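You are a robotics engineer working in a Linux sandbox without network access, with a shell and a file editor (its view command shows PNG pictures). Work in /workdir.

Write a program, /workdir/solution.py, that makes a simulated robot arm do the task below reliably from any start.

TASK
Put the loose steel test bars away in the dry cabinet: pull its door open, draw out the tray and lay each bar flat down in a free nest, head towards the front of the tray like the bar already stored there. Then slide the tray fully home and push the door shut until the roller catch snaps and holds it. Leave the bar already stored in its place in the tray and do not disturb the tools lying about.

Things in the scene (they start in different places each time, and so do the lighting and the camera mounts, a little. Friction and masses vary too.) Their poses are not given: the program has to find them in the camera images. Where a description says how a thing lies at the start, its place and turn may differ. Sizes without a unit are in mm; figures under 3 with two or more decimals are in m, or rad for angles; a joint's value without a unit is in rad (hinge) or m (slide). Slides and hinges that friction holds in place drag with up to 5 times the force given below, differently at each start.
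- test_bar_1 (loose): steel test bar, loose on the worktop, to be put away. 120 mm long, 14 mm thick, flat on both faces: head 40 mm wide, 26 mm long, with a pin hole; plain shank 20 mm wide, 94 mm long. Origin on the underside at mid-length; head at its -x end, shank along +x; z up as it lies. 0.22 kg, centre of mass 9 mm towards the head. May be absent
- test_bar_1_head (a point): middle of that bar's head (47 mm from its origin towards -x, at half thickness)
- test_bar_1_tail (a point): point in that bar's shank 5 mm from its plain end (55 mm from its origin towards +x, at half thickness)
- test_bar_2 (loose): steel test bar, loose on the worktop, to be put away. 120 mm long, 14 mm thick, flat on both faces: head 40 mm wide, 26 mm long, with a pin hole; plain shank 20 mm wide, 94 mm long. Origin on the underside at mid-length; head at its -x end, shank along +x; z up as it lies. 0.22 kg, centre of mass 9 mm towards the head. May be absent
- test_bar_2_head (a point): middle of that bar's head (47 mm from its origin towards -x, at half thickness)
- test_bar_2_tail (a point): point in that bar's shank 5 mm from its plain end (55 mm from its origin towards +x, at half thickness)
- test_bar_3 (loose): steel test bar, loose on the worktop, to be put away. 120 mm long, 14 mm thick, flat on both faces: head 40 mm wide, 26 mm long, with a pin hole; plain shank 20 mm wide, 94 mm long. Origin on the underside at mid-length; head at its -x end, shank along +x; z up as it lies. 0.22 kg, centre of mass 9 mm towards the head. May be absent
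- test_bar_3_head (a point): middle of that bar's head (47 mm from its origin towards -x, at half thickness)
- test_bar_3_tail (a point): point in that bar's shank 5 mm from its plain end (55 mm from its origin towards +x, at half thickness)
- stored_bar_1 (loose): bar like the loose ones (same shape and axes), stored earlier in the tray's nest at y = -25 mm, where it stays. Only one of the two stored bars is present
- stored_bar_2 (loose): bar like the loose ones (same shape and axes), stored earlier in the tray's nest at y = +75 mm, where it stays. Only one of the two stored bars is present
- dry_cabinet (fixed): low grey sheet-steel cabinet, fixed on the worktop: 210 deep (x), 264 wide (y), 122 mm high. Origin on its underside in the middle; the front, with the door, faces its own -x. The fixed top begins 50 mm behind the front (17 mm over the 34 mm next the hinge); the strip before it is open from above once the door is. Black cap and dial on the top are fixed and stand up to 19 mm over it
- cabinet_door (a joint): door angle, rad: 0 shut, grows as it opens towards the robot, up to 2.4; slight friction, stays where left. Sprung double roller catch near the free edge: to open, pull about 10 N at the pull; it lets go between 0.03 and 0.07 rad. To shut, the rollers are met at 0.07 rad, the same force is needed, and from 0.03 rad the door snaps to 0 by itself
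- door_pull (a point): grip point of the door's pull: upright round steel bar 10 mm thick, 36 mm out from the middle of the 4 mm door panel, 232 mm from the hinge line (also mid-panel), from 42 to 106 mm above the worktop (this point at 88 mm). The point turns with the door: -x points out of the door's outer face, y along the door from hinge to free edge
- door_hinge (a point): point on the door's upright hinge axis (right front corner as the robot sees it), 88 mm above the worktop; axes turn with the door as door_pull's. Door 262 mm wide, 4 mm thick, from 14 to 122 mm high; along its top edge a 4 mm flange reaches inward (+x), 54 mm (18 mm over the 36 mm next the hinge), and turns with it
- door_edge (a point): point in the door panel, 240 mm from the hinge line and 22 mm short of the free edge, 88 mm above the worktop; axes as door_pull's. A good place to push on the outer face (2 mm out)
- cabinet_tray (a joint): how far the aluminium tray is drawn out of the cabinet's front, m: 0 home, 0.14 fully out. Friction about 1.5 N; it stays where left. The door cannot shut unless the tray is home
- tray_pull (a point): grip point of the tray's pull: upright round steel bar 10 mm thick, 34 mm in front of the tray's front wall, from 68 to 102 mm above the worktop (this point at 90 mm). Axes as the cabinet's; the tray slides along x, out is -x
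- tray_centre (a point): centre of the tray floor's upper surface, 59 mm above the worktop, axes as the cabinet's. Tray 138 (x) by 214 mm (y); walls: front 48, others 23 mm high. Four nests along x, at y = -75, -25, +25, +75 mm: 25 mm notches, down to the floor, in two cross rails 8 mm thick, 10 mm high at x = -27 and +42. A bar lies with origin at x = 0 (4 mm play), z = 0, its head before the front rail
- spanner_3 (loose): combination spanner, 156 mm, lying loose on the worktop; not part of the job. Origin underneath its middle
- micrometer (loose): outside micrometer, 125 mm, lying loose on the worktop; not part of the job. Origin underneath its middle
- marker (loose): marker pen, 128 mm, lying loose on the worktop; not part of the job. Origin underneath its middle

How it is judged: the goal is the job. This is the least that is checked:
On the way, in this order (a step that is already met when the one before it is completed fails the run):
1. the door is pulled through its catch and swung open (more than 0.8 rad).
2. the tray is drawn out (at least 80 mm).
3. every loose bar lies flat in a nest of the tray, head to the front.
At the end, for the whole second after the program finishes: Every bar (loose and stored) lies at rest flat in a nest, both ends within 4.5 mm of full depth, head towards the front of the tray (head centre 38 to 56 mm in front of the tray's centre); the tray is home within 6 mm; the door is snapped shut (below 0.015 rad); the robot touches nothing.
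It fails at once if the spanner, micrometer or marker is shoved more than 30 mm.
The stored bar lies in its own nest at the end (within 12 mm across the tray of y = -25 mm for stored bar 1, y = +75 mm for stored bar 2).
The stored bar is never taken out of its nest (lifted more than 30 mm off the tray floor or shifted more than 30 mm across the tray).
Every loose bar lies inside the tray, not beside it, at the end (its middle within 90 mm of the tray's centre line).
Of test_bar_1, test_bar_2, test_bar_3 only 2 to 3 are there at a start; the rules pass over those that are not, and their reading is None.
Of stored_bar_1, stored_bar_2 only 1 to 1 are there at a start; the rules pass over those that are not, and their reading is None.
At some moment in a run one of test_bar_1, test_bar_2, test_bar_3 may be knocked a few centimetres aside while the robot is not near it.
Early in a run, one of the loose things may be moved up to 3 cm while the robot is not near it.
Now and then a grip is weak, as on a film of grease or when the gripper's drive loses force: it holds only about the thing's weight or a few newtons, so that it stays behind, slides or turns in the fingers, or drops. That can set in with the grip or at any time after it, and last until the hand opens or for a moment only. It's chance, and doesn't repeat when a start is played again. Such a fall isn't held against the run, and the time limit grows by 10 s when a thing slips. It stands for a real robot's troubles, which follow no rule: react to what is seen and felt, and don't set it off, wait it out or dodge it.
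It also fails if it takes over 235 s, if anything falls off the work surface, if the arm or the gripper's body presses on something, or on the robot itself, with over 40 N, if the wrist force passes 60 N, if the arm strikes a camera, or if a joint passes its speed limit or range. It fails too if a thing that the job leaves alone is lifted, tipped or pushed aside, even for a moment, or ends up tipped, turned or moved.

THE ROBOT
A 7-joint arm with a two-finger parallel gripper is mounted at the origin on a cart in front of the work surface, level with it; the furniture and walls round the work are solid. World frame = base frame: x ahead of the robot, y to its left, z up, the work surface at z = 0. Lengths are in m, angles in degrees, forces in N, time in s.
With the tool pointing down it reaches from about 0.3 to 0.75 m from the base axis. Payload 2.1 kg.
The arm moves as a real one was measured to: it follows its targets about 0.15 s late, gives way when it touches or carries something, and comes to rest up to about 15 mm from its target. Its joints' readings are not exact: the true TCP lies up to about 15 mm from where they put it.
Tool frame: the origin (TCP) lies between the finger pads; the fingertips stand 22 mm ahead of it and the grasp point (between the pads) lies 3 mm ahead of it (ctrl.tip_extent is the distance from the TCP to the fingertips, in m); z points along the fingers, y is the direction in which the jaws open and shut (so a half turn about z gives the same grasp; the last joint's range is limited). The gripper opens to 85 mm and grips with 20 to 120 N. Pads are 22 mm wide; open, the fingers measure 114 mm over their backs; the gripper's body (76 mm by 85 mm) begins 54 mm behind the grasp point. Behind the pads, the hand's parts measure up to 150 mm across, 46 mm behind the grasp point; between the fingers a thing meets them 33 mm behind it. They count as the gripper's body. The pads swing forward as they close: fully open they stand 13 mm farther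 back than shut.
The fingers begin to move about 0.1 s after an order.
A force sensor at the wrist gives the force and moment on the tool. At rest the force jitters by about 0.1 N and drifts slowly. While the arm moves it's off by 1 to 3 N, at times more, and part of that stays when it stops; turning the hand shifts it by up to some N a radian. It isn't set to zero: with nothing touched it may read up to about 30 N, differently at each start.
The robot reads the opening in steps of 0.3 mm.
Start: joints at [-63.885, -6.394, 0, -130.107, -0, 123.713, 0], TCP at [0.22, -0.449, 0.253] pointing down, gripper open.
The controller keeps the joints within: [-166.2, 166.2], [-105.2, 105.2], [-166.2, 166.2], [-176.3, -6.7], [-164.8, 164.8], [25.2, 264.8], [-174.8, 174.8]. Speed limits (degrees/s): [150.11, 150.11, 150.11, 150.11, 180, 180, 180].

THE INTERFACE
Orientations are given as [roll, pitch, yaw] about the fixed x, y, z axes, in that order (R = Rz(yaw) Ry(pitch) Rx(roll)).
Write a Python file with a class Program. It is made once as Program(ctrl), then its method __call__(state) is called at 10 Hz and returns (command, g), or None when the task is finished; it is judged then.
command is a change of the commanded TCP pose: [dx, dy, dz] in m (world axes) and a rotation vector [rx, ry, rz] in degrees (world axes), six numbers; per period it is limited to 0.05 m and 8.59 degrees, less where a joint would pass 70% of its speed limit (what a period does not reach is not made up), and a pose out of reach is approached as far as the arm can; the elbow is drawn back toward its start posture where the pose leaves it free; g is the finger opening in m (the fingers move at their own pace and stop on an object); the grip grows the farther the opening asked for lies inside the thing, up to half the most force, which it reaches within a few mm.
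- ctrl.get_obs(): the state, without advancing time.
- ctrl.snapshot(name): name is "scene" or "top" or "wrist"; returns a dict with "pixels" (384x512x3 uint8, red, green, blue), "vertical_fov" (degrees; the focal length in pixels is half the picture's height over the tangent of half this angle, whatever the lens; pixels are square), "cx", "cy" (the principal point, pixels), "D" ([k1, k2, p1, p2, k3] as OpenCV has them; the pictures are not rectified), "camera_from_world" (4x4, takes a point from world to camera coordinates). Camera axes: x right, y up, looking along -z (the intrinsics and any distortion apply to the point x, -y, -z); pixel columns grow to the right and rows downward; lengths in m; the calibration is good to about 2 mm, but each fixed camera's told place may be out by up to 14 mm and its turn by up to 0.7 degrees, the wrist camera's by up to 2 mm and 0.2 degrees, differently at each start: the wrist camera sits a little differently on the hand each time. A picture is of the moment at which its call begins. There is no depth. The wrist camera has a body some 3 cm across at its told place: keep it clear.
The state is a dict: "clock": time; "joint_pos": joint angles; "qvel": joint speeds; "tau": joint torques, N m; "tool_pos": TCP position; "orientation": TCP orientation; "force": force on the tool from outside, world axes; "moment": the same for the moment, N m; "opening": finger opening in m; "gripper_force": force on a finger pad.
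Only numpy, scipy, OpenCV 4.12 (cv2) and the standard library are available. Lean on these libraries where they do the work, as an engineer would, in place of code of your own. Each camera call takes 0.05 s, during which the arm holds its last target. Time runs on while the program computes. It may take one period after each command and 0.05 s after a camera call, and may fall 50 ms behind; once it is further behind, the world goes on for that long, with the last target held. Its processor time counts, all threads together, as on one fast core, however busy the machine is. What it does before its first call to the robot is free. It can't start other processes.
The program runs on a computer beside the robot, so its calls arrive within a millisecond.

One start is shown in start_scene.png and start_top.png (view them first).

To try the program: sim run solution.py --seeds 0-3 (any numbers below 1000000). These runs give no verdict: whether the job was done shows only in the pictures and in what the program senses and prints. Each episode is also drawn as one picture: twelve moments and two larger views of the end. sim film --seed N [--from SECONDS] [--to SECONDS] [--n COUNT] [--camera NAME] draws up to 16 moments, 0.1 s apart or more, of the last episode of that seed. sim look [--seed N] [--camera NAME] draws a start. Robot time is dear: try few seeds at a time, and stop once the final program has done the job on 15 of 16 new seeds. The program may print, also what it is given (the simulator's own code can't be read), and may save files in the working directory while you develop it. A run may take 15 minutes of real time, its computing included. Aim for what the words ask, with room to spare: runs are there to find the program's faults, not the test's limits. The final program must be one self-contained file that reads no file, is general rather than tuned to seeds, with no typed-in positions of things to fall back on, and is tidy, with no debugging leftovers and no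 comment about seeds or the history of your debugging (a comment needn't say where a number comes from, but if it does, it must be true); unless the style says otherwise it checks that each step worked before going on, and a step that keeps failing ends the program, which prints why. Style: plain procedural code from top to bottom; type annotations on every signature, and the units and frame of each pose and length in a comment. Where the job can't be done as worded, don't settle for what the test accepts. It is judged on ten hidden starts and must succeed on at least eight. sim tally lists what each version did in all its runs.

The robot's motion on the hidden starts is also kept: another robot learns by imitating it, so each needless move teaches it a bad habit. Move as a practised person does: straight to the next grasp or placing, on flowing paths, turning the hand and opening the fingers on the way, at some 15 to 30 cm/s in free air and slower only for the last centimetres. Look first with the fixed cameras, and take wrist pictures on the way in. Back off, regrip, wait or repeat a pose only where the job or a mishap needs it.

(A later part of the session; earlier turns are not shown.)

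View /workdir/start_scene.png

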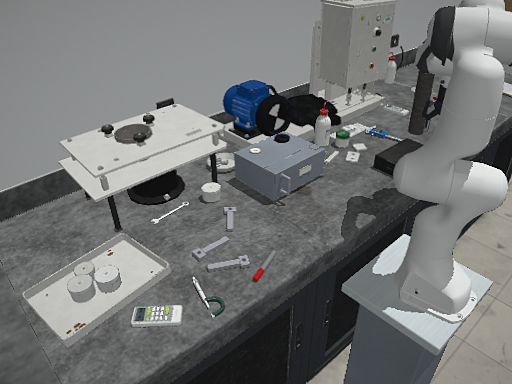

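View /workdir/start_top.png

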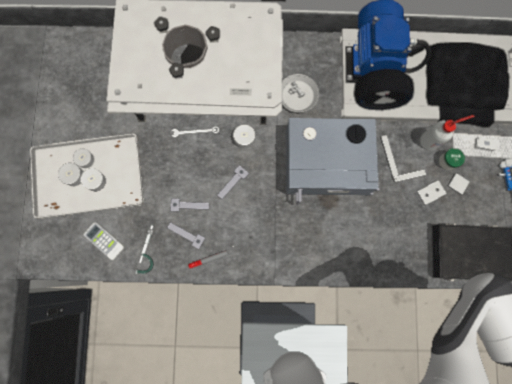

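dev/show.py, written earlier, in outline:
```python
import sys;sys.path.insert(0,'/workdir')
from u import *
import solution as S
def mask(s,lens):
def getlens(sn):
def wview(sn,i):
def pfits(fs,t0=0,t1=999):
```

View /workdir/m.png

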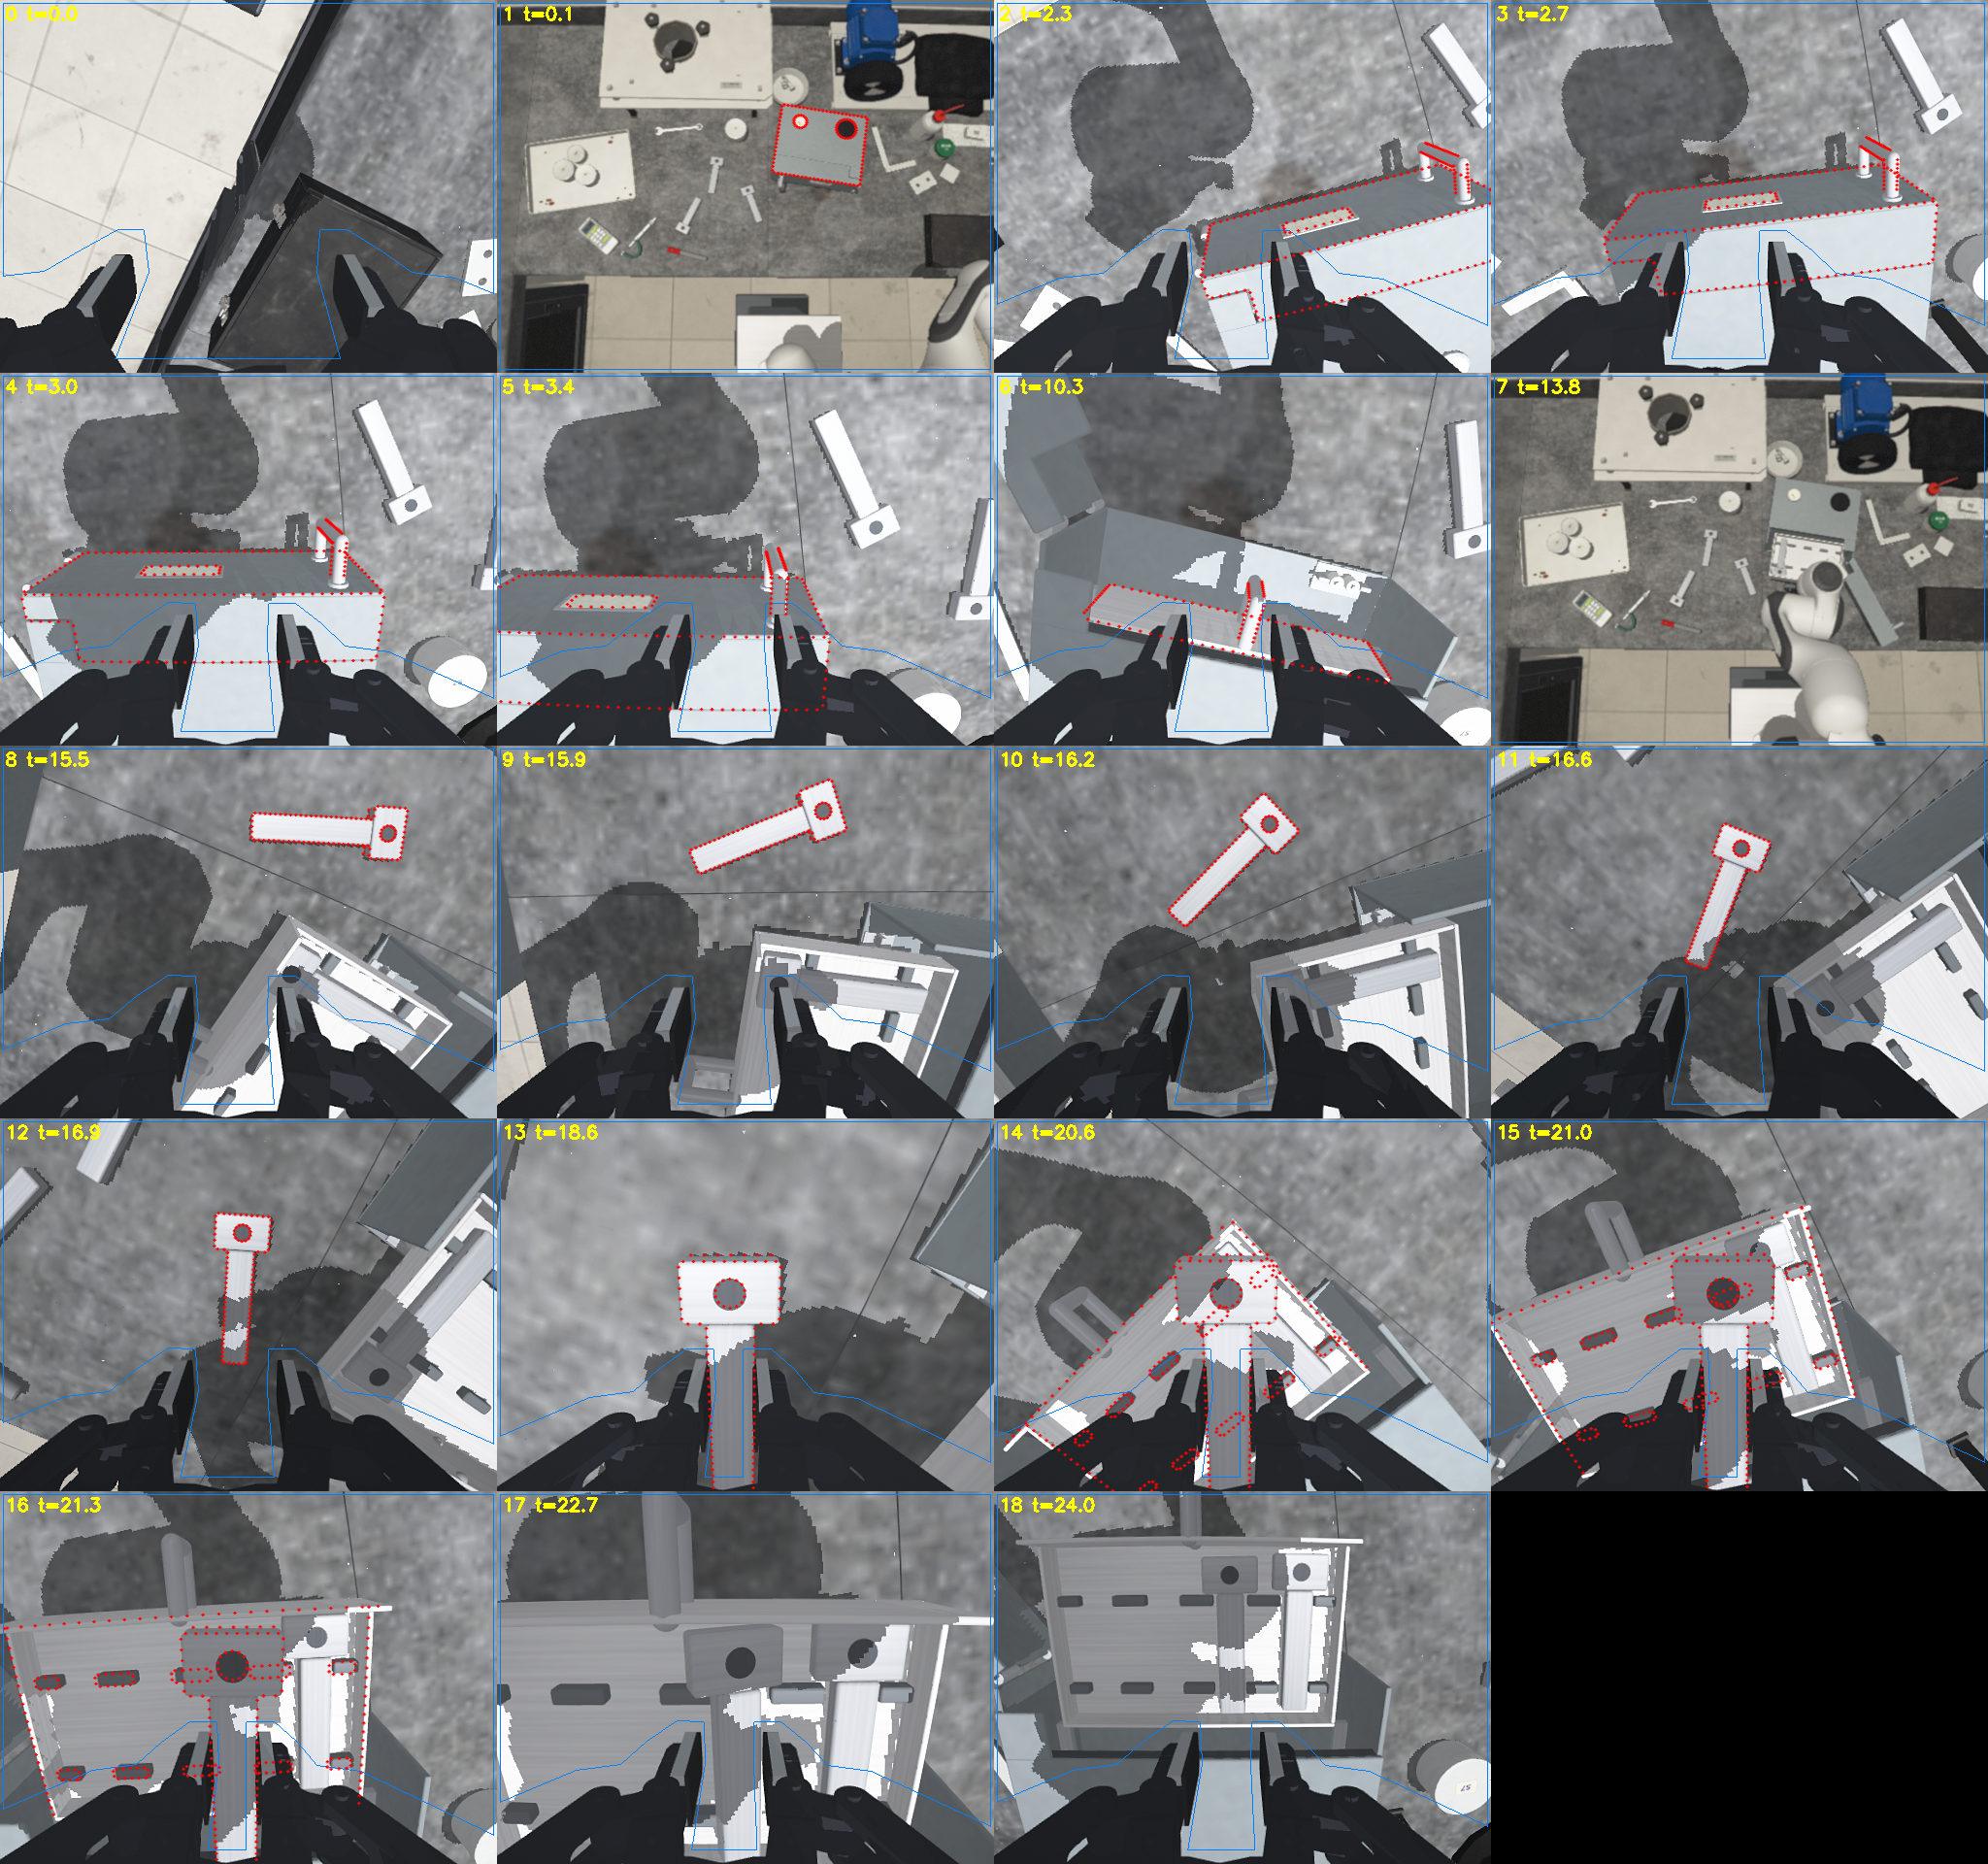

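```bash
cd /workdir/dev; cat > t10.py <<'E'
from show import *
log,sn,fs=stream('../data/seed0.pkl','lsf')
tr=fs[-2][3][0];ims=[]
for i in(16,17,18):
    v=wview(sn,i);f=S.fit(v,S.tray_shape,[tr],.008,S.CLOSE*3,.002);print(f)
    fs.append((i,0,'tray_shape',tuple(f),v.to_camera,0))
    for y in S.NESTS:
        b=S.fit(v,S.bar_shape,[S.moved(f.pose,S.vec(0,y,0))],.006,S.CLOSE,.002);print(' ',y,S.localise(f.pose,b.pose[:3]),b[1:],S.has_pin_hole(v,b.pose))
ims=[pic(sn,fs,18,4)[80:1000,:1650],pic(sn,fs,17,4)[400:1500,398:]]
cv2.imwrite('../m.png',np.vstack(ims))
E
python3 t10.py
```

View /workdir/m.png

```text
Fit(pose=array([ 0.541 , -0.0789,  0.0622, -0.0047, -0.0104, -0.1397]), quality=0.5544436068284415, share=0.6903553299492385)
  -0.075 [ 0.0001 -0.0701  0.0003] (0.09399164354238237, 0.825) False
  -0.025 [ 0.0001 -0.0238  0.0001] (0.12993118763162398, 0.7083333333333334) False
  0.025 [-0.0051  0.0301  0.0001] (0.08666567543598375, 0.84) False
  0.075 [-0.0007  0.0788  0.0001] (0.3826757629152339, 0.7916666666666666) True
Fit(pose=array([ 0.541 , -0.0742,  0.0627, -0.0053, -0.0081, -0.137 ]), quality=0.6004654734750839, share=0.467005076142132)
  -0.075 [-0.0003 -0.0706 -0.0002] (0.13310826926866035, 0.6333333333333333) False
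  -0.025 [-0.0005 -0.0215 -0.0003] (0.14350626390047563, 0.5916666666666667) False
  0.025 [0.0022 0.0247 0.0001] (0.30062369227167723, 0.74) True
  0.075 [-0.0006  0.0762 -0.0006] (0.243902920568063, 0.675) True
Fit(pose=array([ 0.5401, -0.0799,  0.0644, -0.0077, -0.008 , -0.1432]), quality=0.73705017507926, share=1.0)
  -0.075 [-0.0052 -0.0727  0.0002] (0.1055323292484764, 1.0) False
  -0.025 [-0.0051 -0.0243  0.0001] (0.11355518645860488, 1.0) False
  0.025 [ 0.002   0.0247 -0.0003] (0.23464234623826943, 1.0) True
  0.075 [ 0.0002  0.0765 -0.0002] (0.41105721204873796, 1.0) True
```

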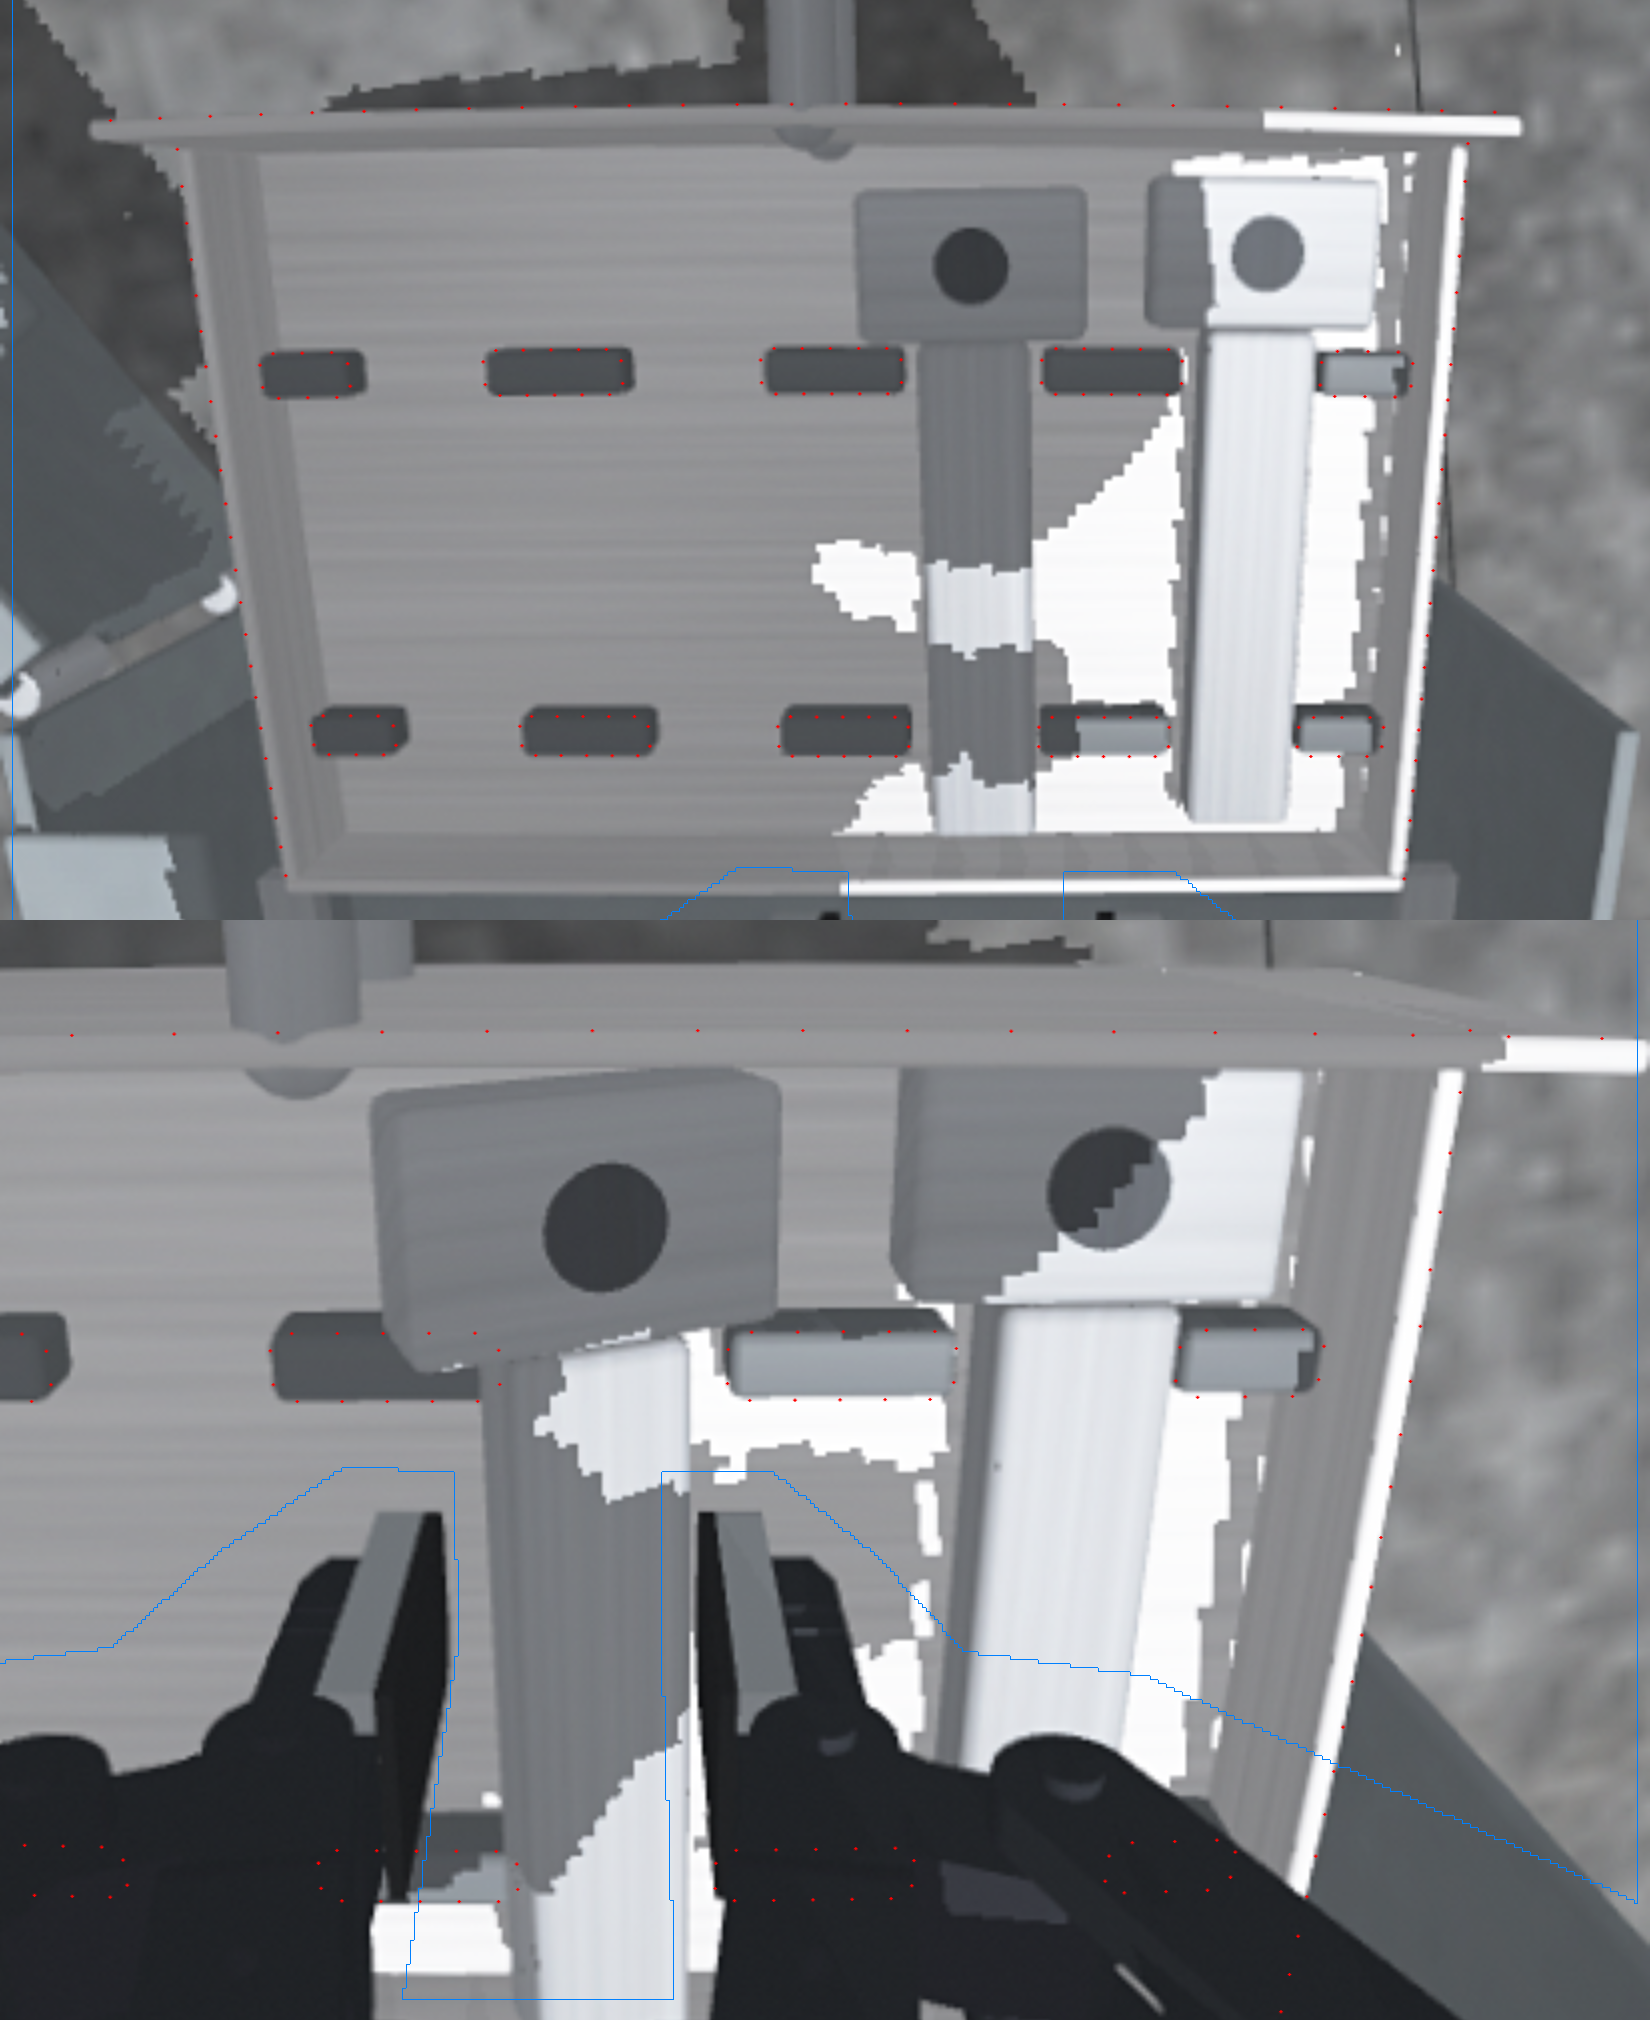

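```bash
cd /workdir/dev; cat > t11.py <<'E'
from show import *
from scipy.optimize import least_squares
def fk(q):
    T=np.eye(4)
    for (a,d,k),t in zip(S.LINKS,q):
        c,s,f=np.cos(t),np.sin(t),1-abs(k);T=T@np.array([[c,-s,0,a],[s*f,c*f,-k,-k*d],[s*k,c*k,f,f*d],[0,0,0,1]])
    T[:3,3]+=T[:3,2]*S.TOOL_LENGTH;return T
l0,sn0,fs=stream('../data/seed0.pkl','lsf');lens=getlens(sn0)
l1,s1=load('../data/p1.pkl');l2,s2=stream('../data/p2.pkl')
bars=[S.vec(.499,.103,0,0,0,3.517),S.vec(.468,.308,0,0,0,-.443),S.vec(.60,.228,0,0,0,3.0)]
obs=[]
for run,(L,sn) in enumerate(((l1,s1),(l2,s2),(l0,sn0))):
  for i,s in enumerate(sn):
    if s.get('name','wrist')!='wrist':continue
    v=S.make_view(s)._replace(clear=mask(s,lens))
    hist=np.zeros(7);prev=None
    for l in L:
        if l[1]['clock']>s['state']['clock']+1e-6:break
        q=l[1]['joint_pos']
        if prev is not None:hist=np.clip(hist+(q-prev)/.15,-1,1)
        prev=q
    for k,b in enumerate(bars):
        if run==2 and k==0 and i>12:continue
        if S.sample(v.clear,S.project(v,S.locate(b,S.BAR_TOP[None,:,:3]))).mean()<.97:continue
        f=S.fit(v,S.bar_shape,S.around(b,(-.07,0,.07),(-.006,0,.006)),.016,S.ROUGH)
        if f.quality<.6:continue
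        T=v.to_camera@S.matrix(f.pose);st=s['state'];obs.append((k,np.radians(st['joint_pos']),T,hist,np.radians(st['qvel'])))
        print(run,i,k,'%.2f'%f.quality,(f.pose[:3]*1e3).round(1),np.degrees(f.pose[5]).round(1),(st['tool_pos']*1e3).round(),st['joint_pos'][[2,6]].round(),hist.round(1))
M=np.linalg.inv(lens.to_camera)
def res(x,mode):
    r=[x[:7]/.02,x[7:10]/.002,x[10:13]/.003,x[22:29]/(.004 if mode&1 else 1e-6),x[29:]/(.05 if mode&2 else 1e-6)];e=[]
    for k,q,T,h,qv in obs:
        W=fk(q+x[:7]-x[22:29]*h+x[29]*qv)@S.matrix(x[7:13])@M@T;b=x[13+3*k:16+3*k]
        e.append([(W[0,3]-b[0])/.0005,(W[1,3]-b[1])/.0005,W[2,3]/.0015,S.wrap(np.arctan2(W[1,0],W[0,0])-b[2])/.004])
    return np.concatenate(r+[np.ravel(e)])
x0=np.r_[np.zeros(13),np.ravel([b[[0,1,5]] for b in bars]),np.zeros(8)]
for mode in range(4):
    r=least_squares(res,x0,args=(mode,),x_scale=.01);e=r.fun[21:].reshape(-1,4)*[.5,.5,1.5,.23]
    print(mode,'dq',np.degrees(r.x[:7]).round(2),'mount',r.x[7:13],'back',np.degrees(r.x[22:29]).round(2),'dt',r.x[29],'rms',e.std(0))
E
python3 t11.py
```

```text
0 0 0 0.73 [499.6 100.7  -1.2] 201.3 [539.  21. 237.] [16. 10.] [ 1.  1. -1.  1. -1.  1.  1.]
0 0 2 0.80 [592.8 226.8  -3.3] 172.1 [539.  21. 237.] [16. 10.] [ 1.  1. -1.  1. -1.  1.  1.]
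0 1 0 0.73 [499.5 100.8  -1.1] 201.2 [539.  22. 234.] [14. 10.] [ 1.  1. -1.  1. -1.  1.  1.]
0 1 2 0.80 [592.5 226.7  -2.9] 172.1 [539.  22. 234.] [14. 10.] [ 1.  1. -1.  1. -1.  1.  1.]
0 2 0 0.73 [499.6 102.7  -1. ] 201.4 [536.  27. 187.] [12. 11.] [ 1.  1. -1. -1. -1.  1.  1.]
0 2 2 0.77 [595.4 231.4  -7.3] 172.3 [536.  27. 187.] [12. 11.] [ 1.  1. -1. -1. -1.  1.  1.]
0 3 0 0.75 [499.2 104.    0.5] 201.5 [538.  31. 150.] [11. 12.] [ 1.  1. -1. -1. -1.  1.  1.]
0 4 0 0.77 [499.1 104.1   0.5] 201.4 [538.  31. 147.] [ 9. 12.] [ 1.  1. -1. -1. -1.  1.  1.]
0 5 0 0.77 [499.3 104.3  -0.4] 201.5 [538.  31. 147.] [ 8. 12.] [ 1.  1. -1. -1. -1.  1.  1.]
0 6 0 0.76 [499.4 104.4  -0.5] 201.5 [538.  30. 147.] [ 8. 12.] [ 1.  1. -1. -1. -1.  1.  1.]
0 7 0 0.78 [499.1 104.1   0.5] 201.4 [540.  30. 150.] [ 6. 12.] [ 1. -1. -1. -1. -1.  1.  1.]
0 8 0 0.71 [499.2 104.2   0.7] 201.5 [539.  34. 150.] [ 5. 12.] [ 1. -1. -1. -1. -1.  1.  1.]
0 9 0 0.70 [498.4 106.    2.1] 201.6 [500. 112. 134.] [  10. -116.] [ 1. -1. -1. -1. -1.  1. -1.]
0 10 0 0.71 [498.2 106.3   2. ] 201.6 [499. 111. 132.] [   8. -116.] [ 1. -1. -1. -1. -1.  1. -1.]
0 11 0 0.61 [498.1 110.1  -3.8] 201.6 [494. 110.  94.] [   7. -116.] [ 1.  1. -1. -1. -1.  1. -1.]
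0 15 1 0.76 [468.5 308.1   4.5] -25.4 [461. 319. 118.] [-8. 68.] [ 1.   0.4 -1.   1.   1.  -1.   1. ]
1 2 0 0.81 [496.  103.6  -9.7] 201.1 [ 525. -109.  253.] [20.  1.] [ 1.  1.  1.  1. -1.  1.  1.]
1 3 0 0.85 [496.8 100.3  -3.2] 201.2 [559. -52. 238.] [21.  4.] [ 1.  1.  1.  1. -1. -1.  1.]
1 4 0 0.85 [498.4 101.5  -2.2] 201.3 [553.  -9. 201.] [21.  8.] [ 1.  1.  1. -1. -1.  1.  1.]
1 5 0 0.82 [498.9 103.3  -0.3] 201.5 [547.  19. 157.] [20. 13.] [ 1.  1. -1. -1. -1.  1.  1.]
1 6 0 0.80 [498.6 105.    0.1] 201.6 [548.  20. 122.] [17. 15.] [ 1.  1. -1. -1. -1.  1.  1.]
1 7 0 0.77 [499.3 106.4  -1.9] 201.6 [549.  23. 101.] [14. 15.] [ 1.  1. -1. -1. -1.  1.  1.]
1 8 0 0.77 [499.6 106.5  -2. ] 201.6 [549.  25. 101.] [12. 15.] [ 1.   0.7 -1.  -0.9  0.6  1.   1. ]
1 15 0 0.81 [494.6 103.8  -7.8] 201.2 [ 562. -123.  227.] [  5. -25.] [ 1.  1.  1.  1. -1. -1.  1.]
2 3 0 0.81 [496.2 103.6  -9.1] 200.6 [ 519. -105.  247.] [20.  3.] [ 1.  1.  1.  1. -1.  1.  1.]
2 4 0 0.85 [496.8 101.   -3.1] 201.2 [543. -54. 230.] [21.  3.] [ 1.  1.  1.  1. -1.  1.  1.]
2 5 0 0.84 [498.5 102.6  -2.1] 201.4 [540.  -5. 193.] [21.  9.] [ 1.  1.  1. -1. -1.  1.  1.]
2 8 0 0.84 [498.7 104.2  -0.1] 201.6 [464.  11. 171.] [ 9. 67.] [ 1.  1.  1.  1.  1. -1.  1.]
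2 9 0 0.85 [498.9 103.4   0.3] 201.5 [476.  34. 172.] [10. 93.] [ 1.  1.  1.  1.  1. -1.  1.]
2 10 0 0.91 [498.9 102.8   0.5] 201.5 [485.  61. 173.] [ 11. 120.] [ 1.  1.  1.  1.  1. -1.  1.]
2 11 0 0.89 [498.8 102.4  -0.2] 201.6 [495.  86. 173.] [ 11. 146.] [ 1.  1.  1.  1. -1. -1.  1.]
2 12 0 0.88 [498.7 103.1   0.9] 201.5 [498. 101. 151.] [ 11. 167.] [ 1.   1.   0.3  0.8 -1.   1.   1. ]
0 dq [ 0.    0.64  1.24  0.77  2.07  0.23 -0.89] mount [-0.0019 -0.0001  0.0014 -0.0051  0.0006 -0.0003] back [-0. -0.  0.  0. -0. -0.  0.] dt -1.602319553446969e-09 rms [0.6024 0.7135 1.9751 0.1068]
1 dq [ 0.    0.63  1.25  0.72  2.22  0.33 -0.93] mount [-0.002  -0.0001  0.0014 -0.0046  0.0001 -0.0004] back [-0.   -0.01  0.02  0.01 -0.06 -0.02  0.01] dt -8.919878080365813e-10 rms [0.621  0.6653 1.972  0.1053]
2 dq [ 0.    0.56  1.19  0.67  2.11  0.26 -0.83] mount [-0.0019 -0.0001  0.0015 -0.005  -0.0002 -0.0003] back [-0. -0.  0.  0. -0. -0. -0.] dt -0.001330749366149529 rms [0.6022 0.6889 1.9701 0.1277]
3 dq [ 0.    0.58  1.27  0.64  2.28  0.34 -0.93] mount [-0.0019 -0.      0.0014 -0.0047 -0.0002 -0.0004] back [-0.   -0.01  0.02  0.01 -0.07 -0.01  0.  ] dt -0.0010513796011793134 rms [0.6137 0.6599 1.9648 0.1157]
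```

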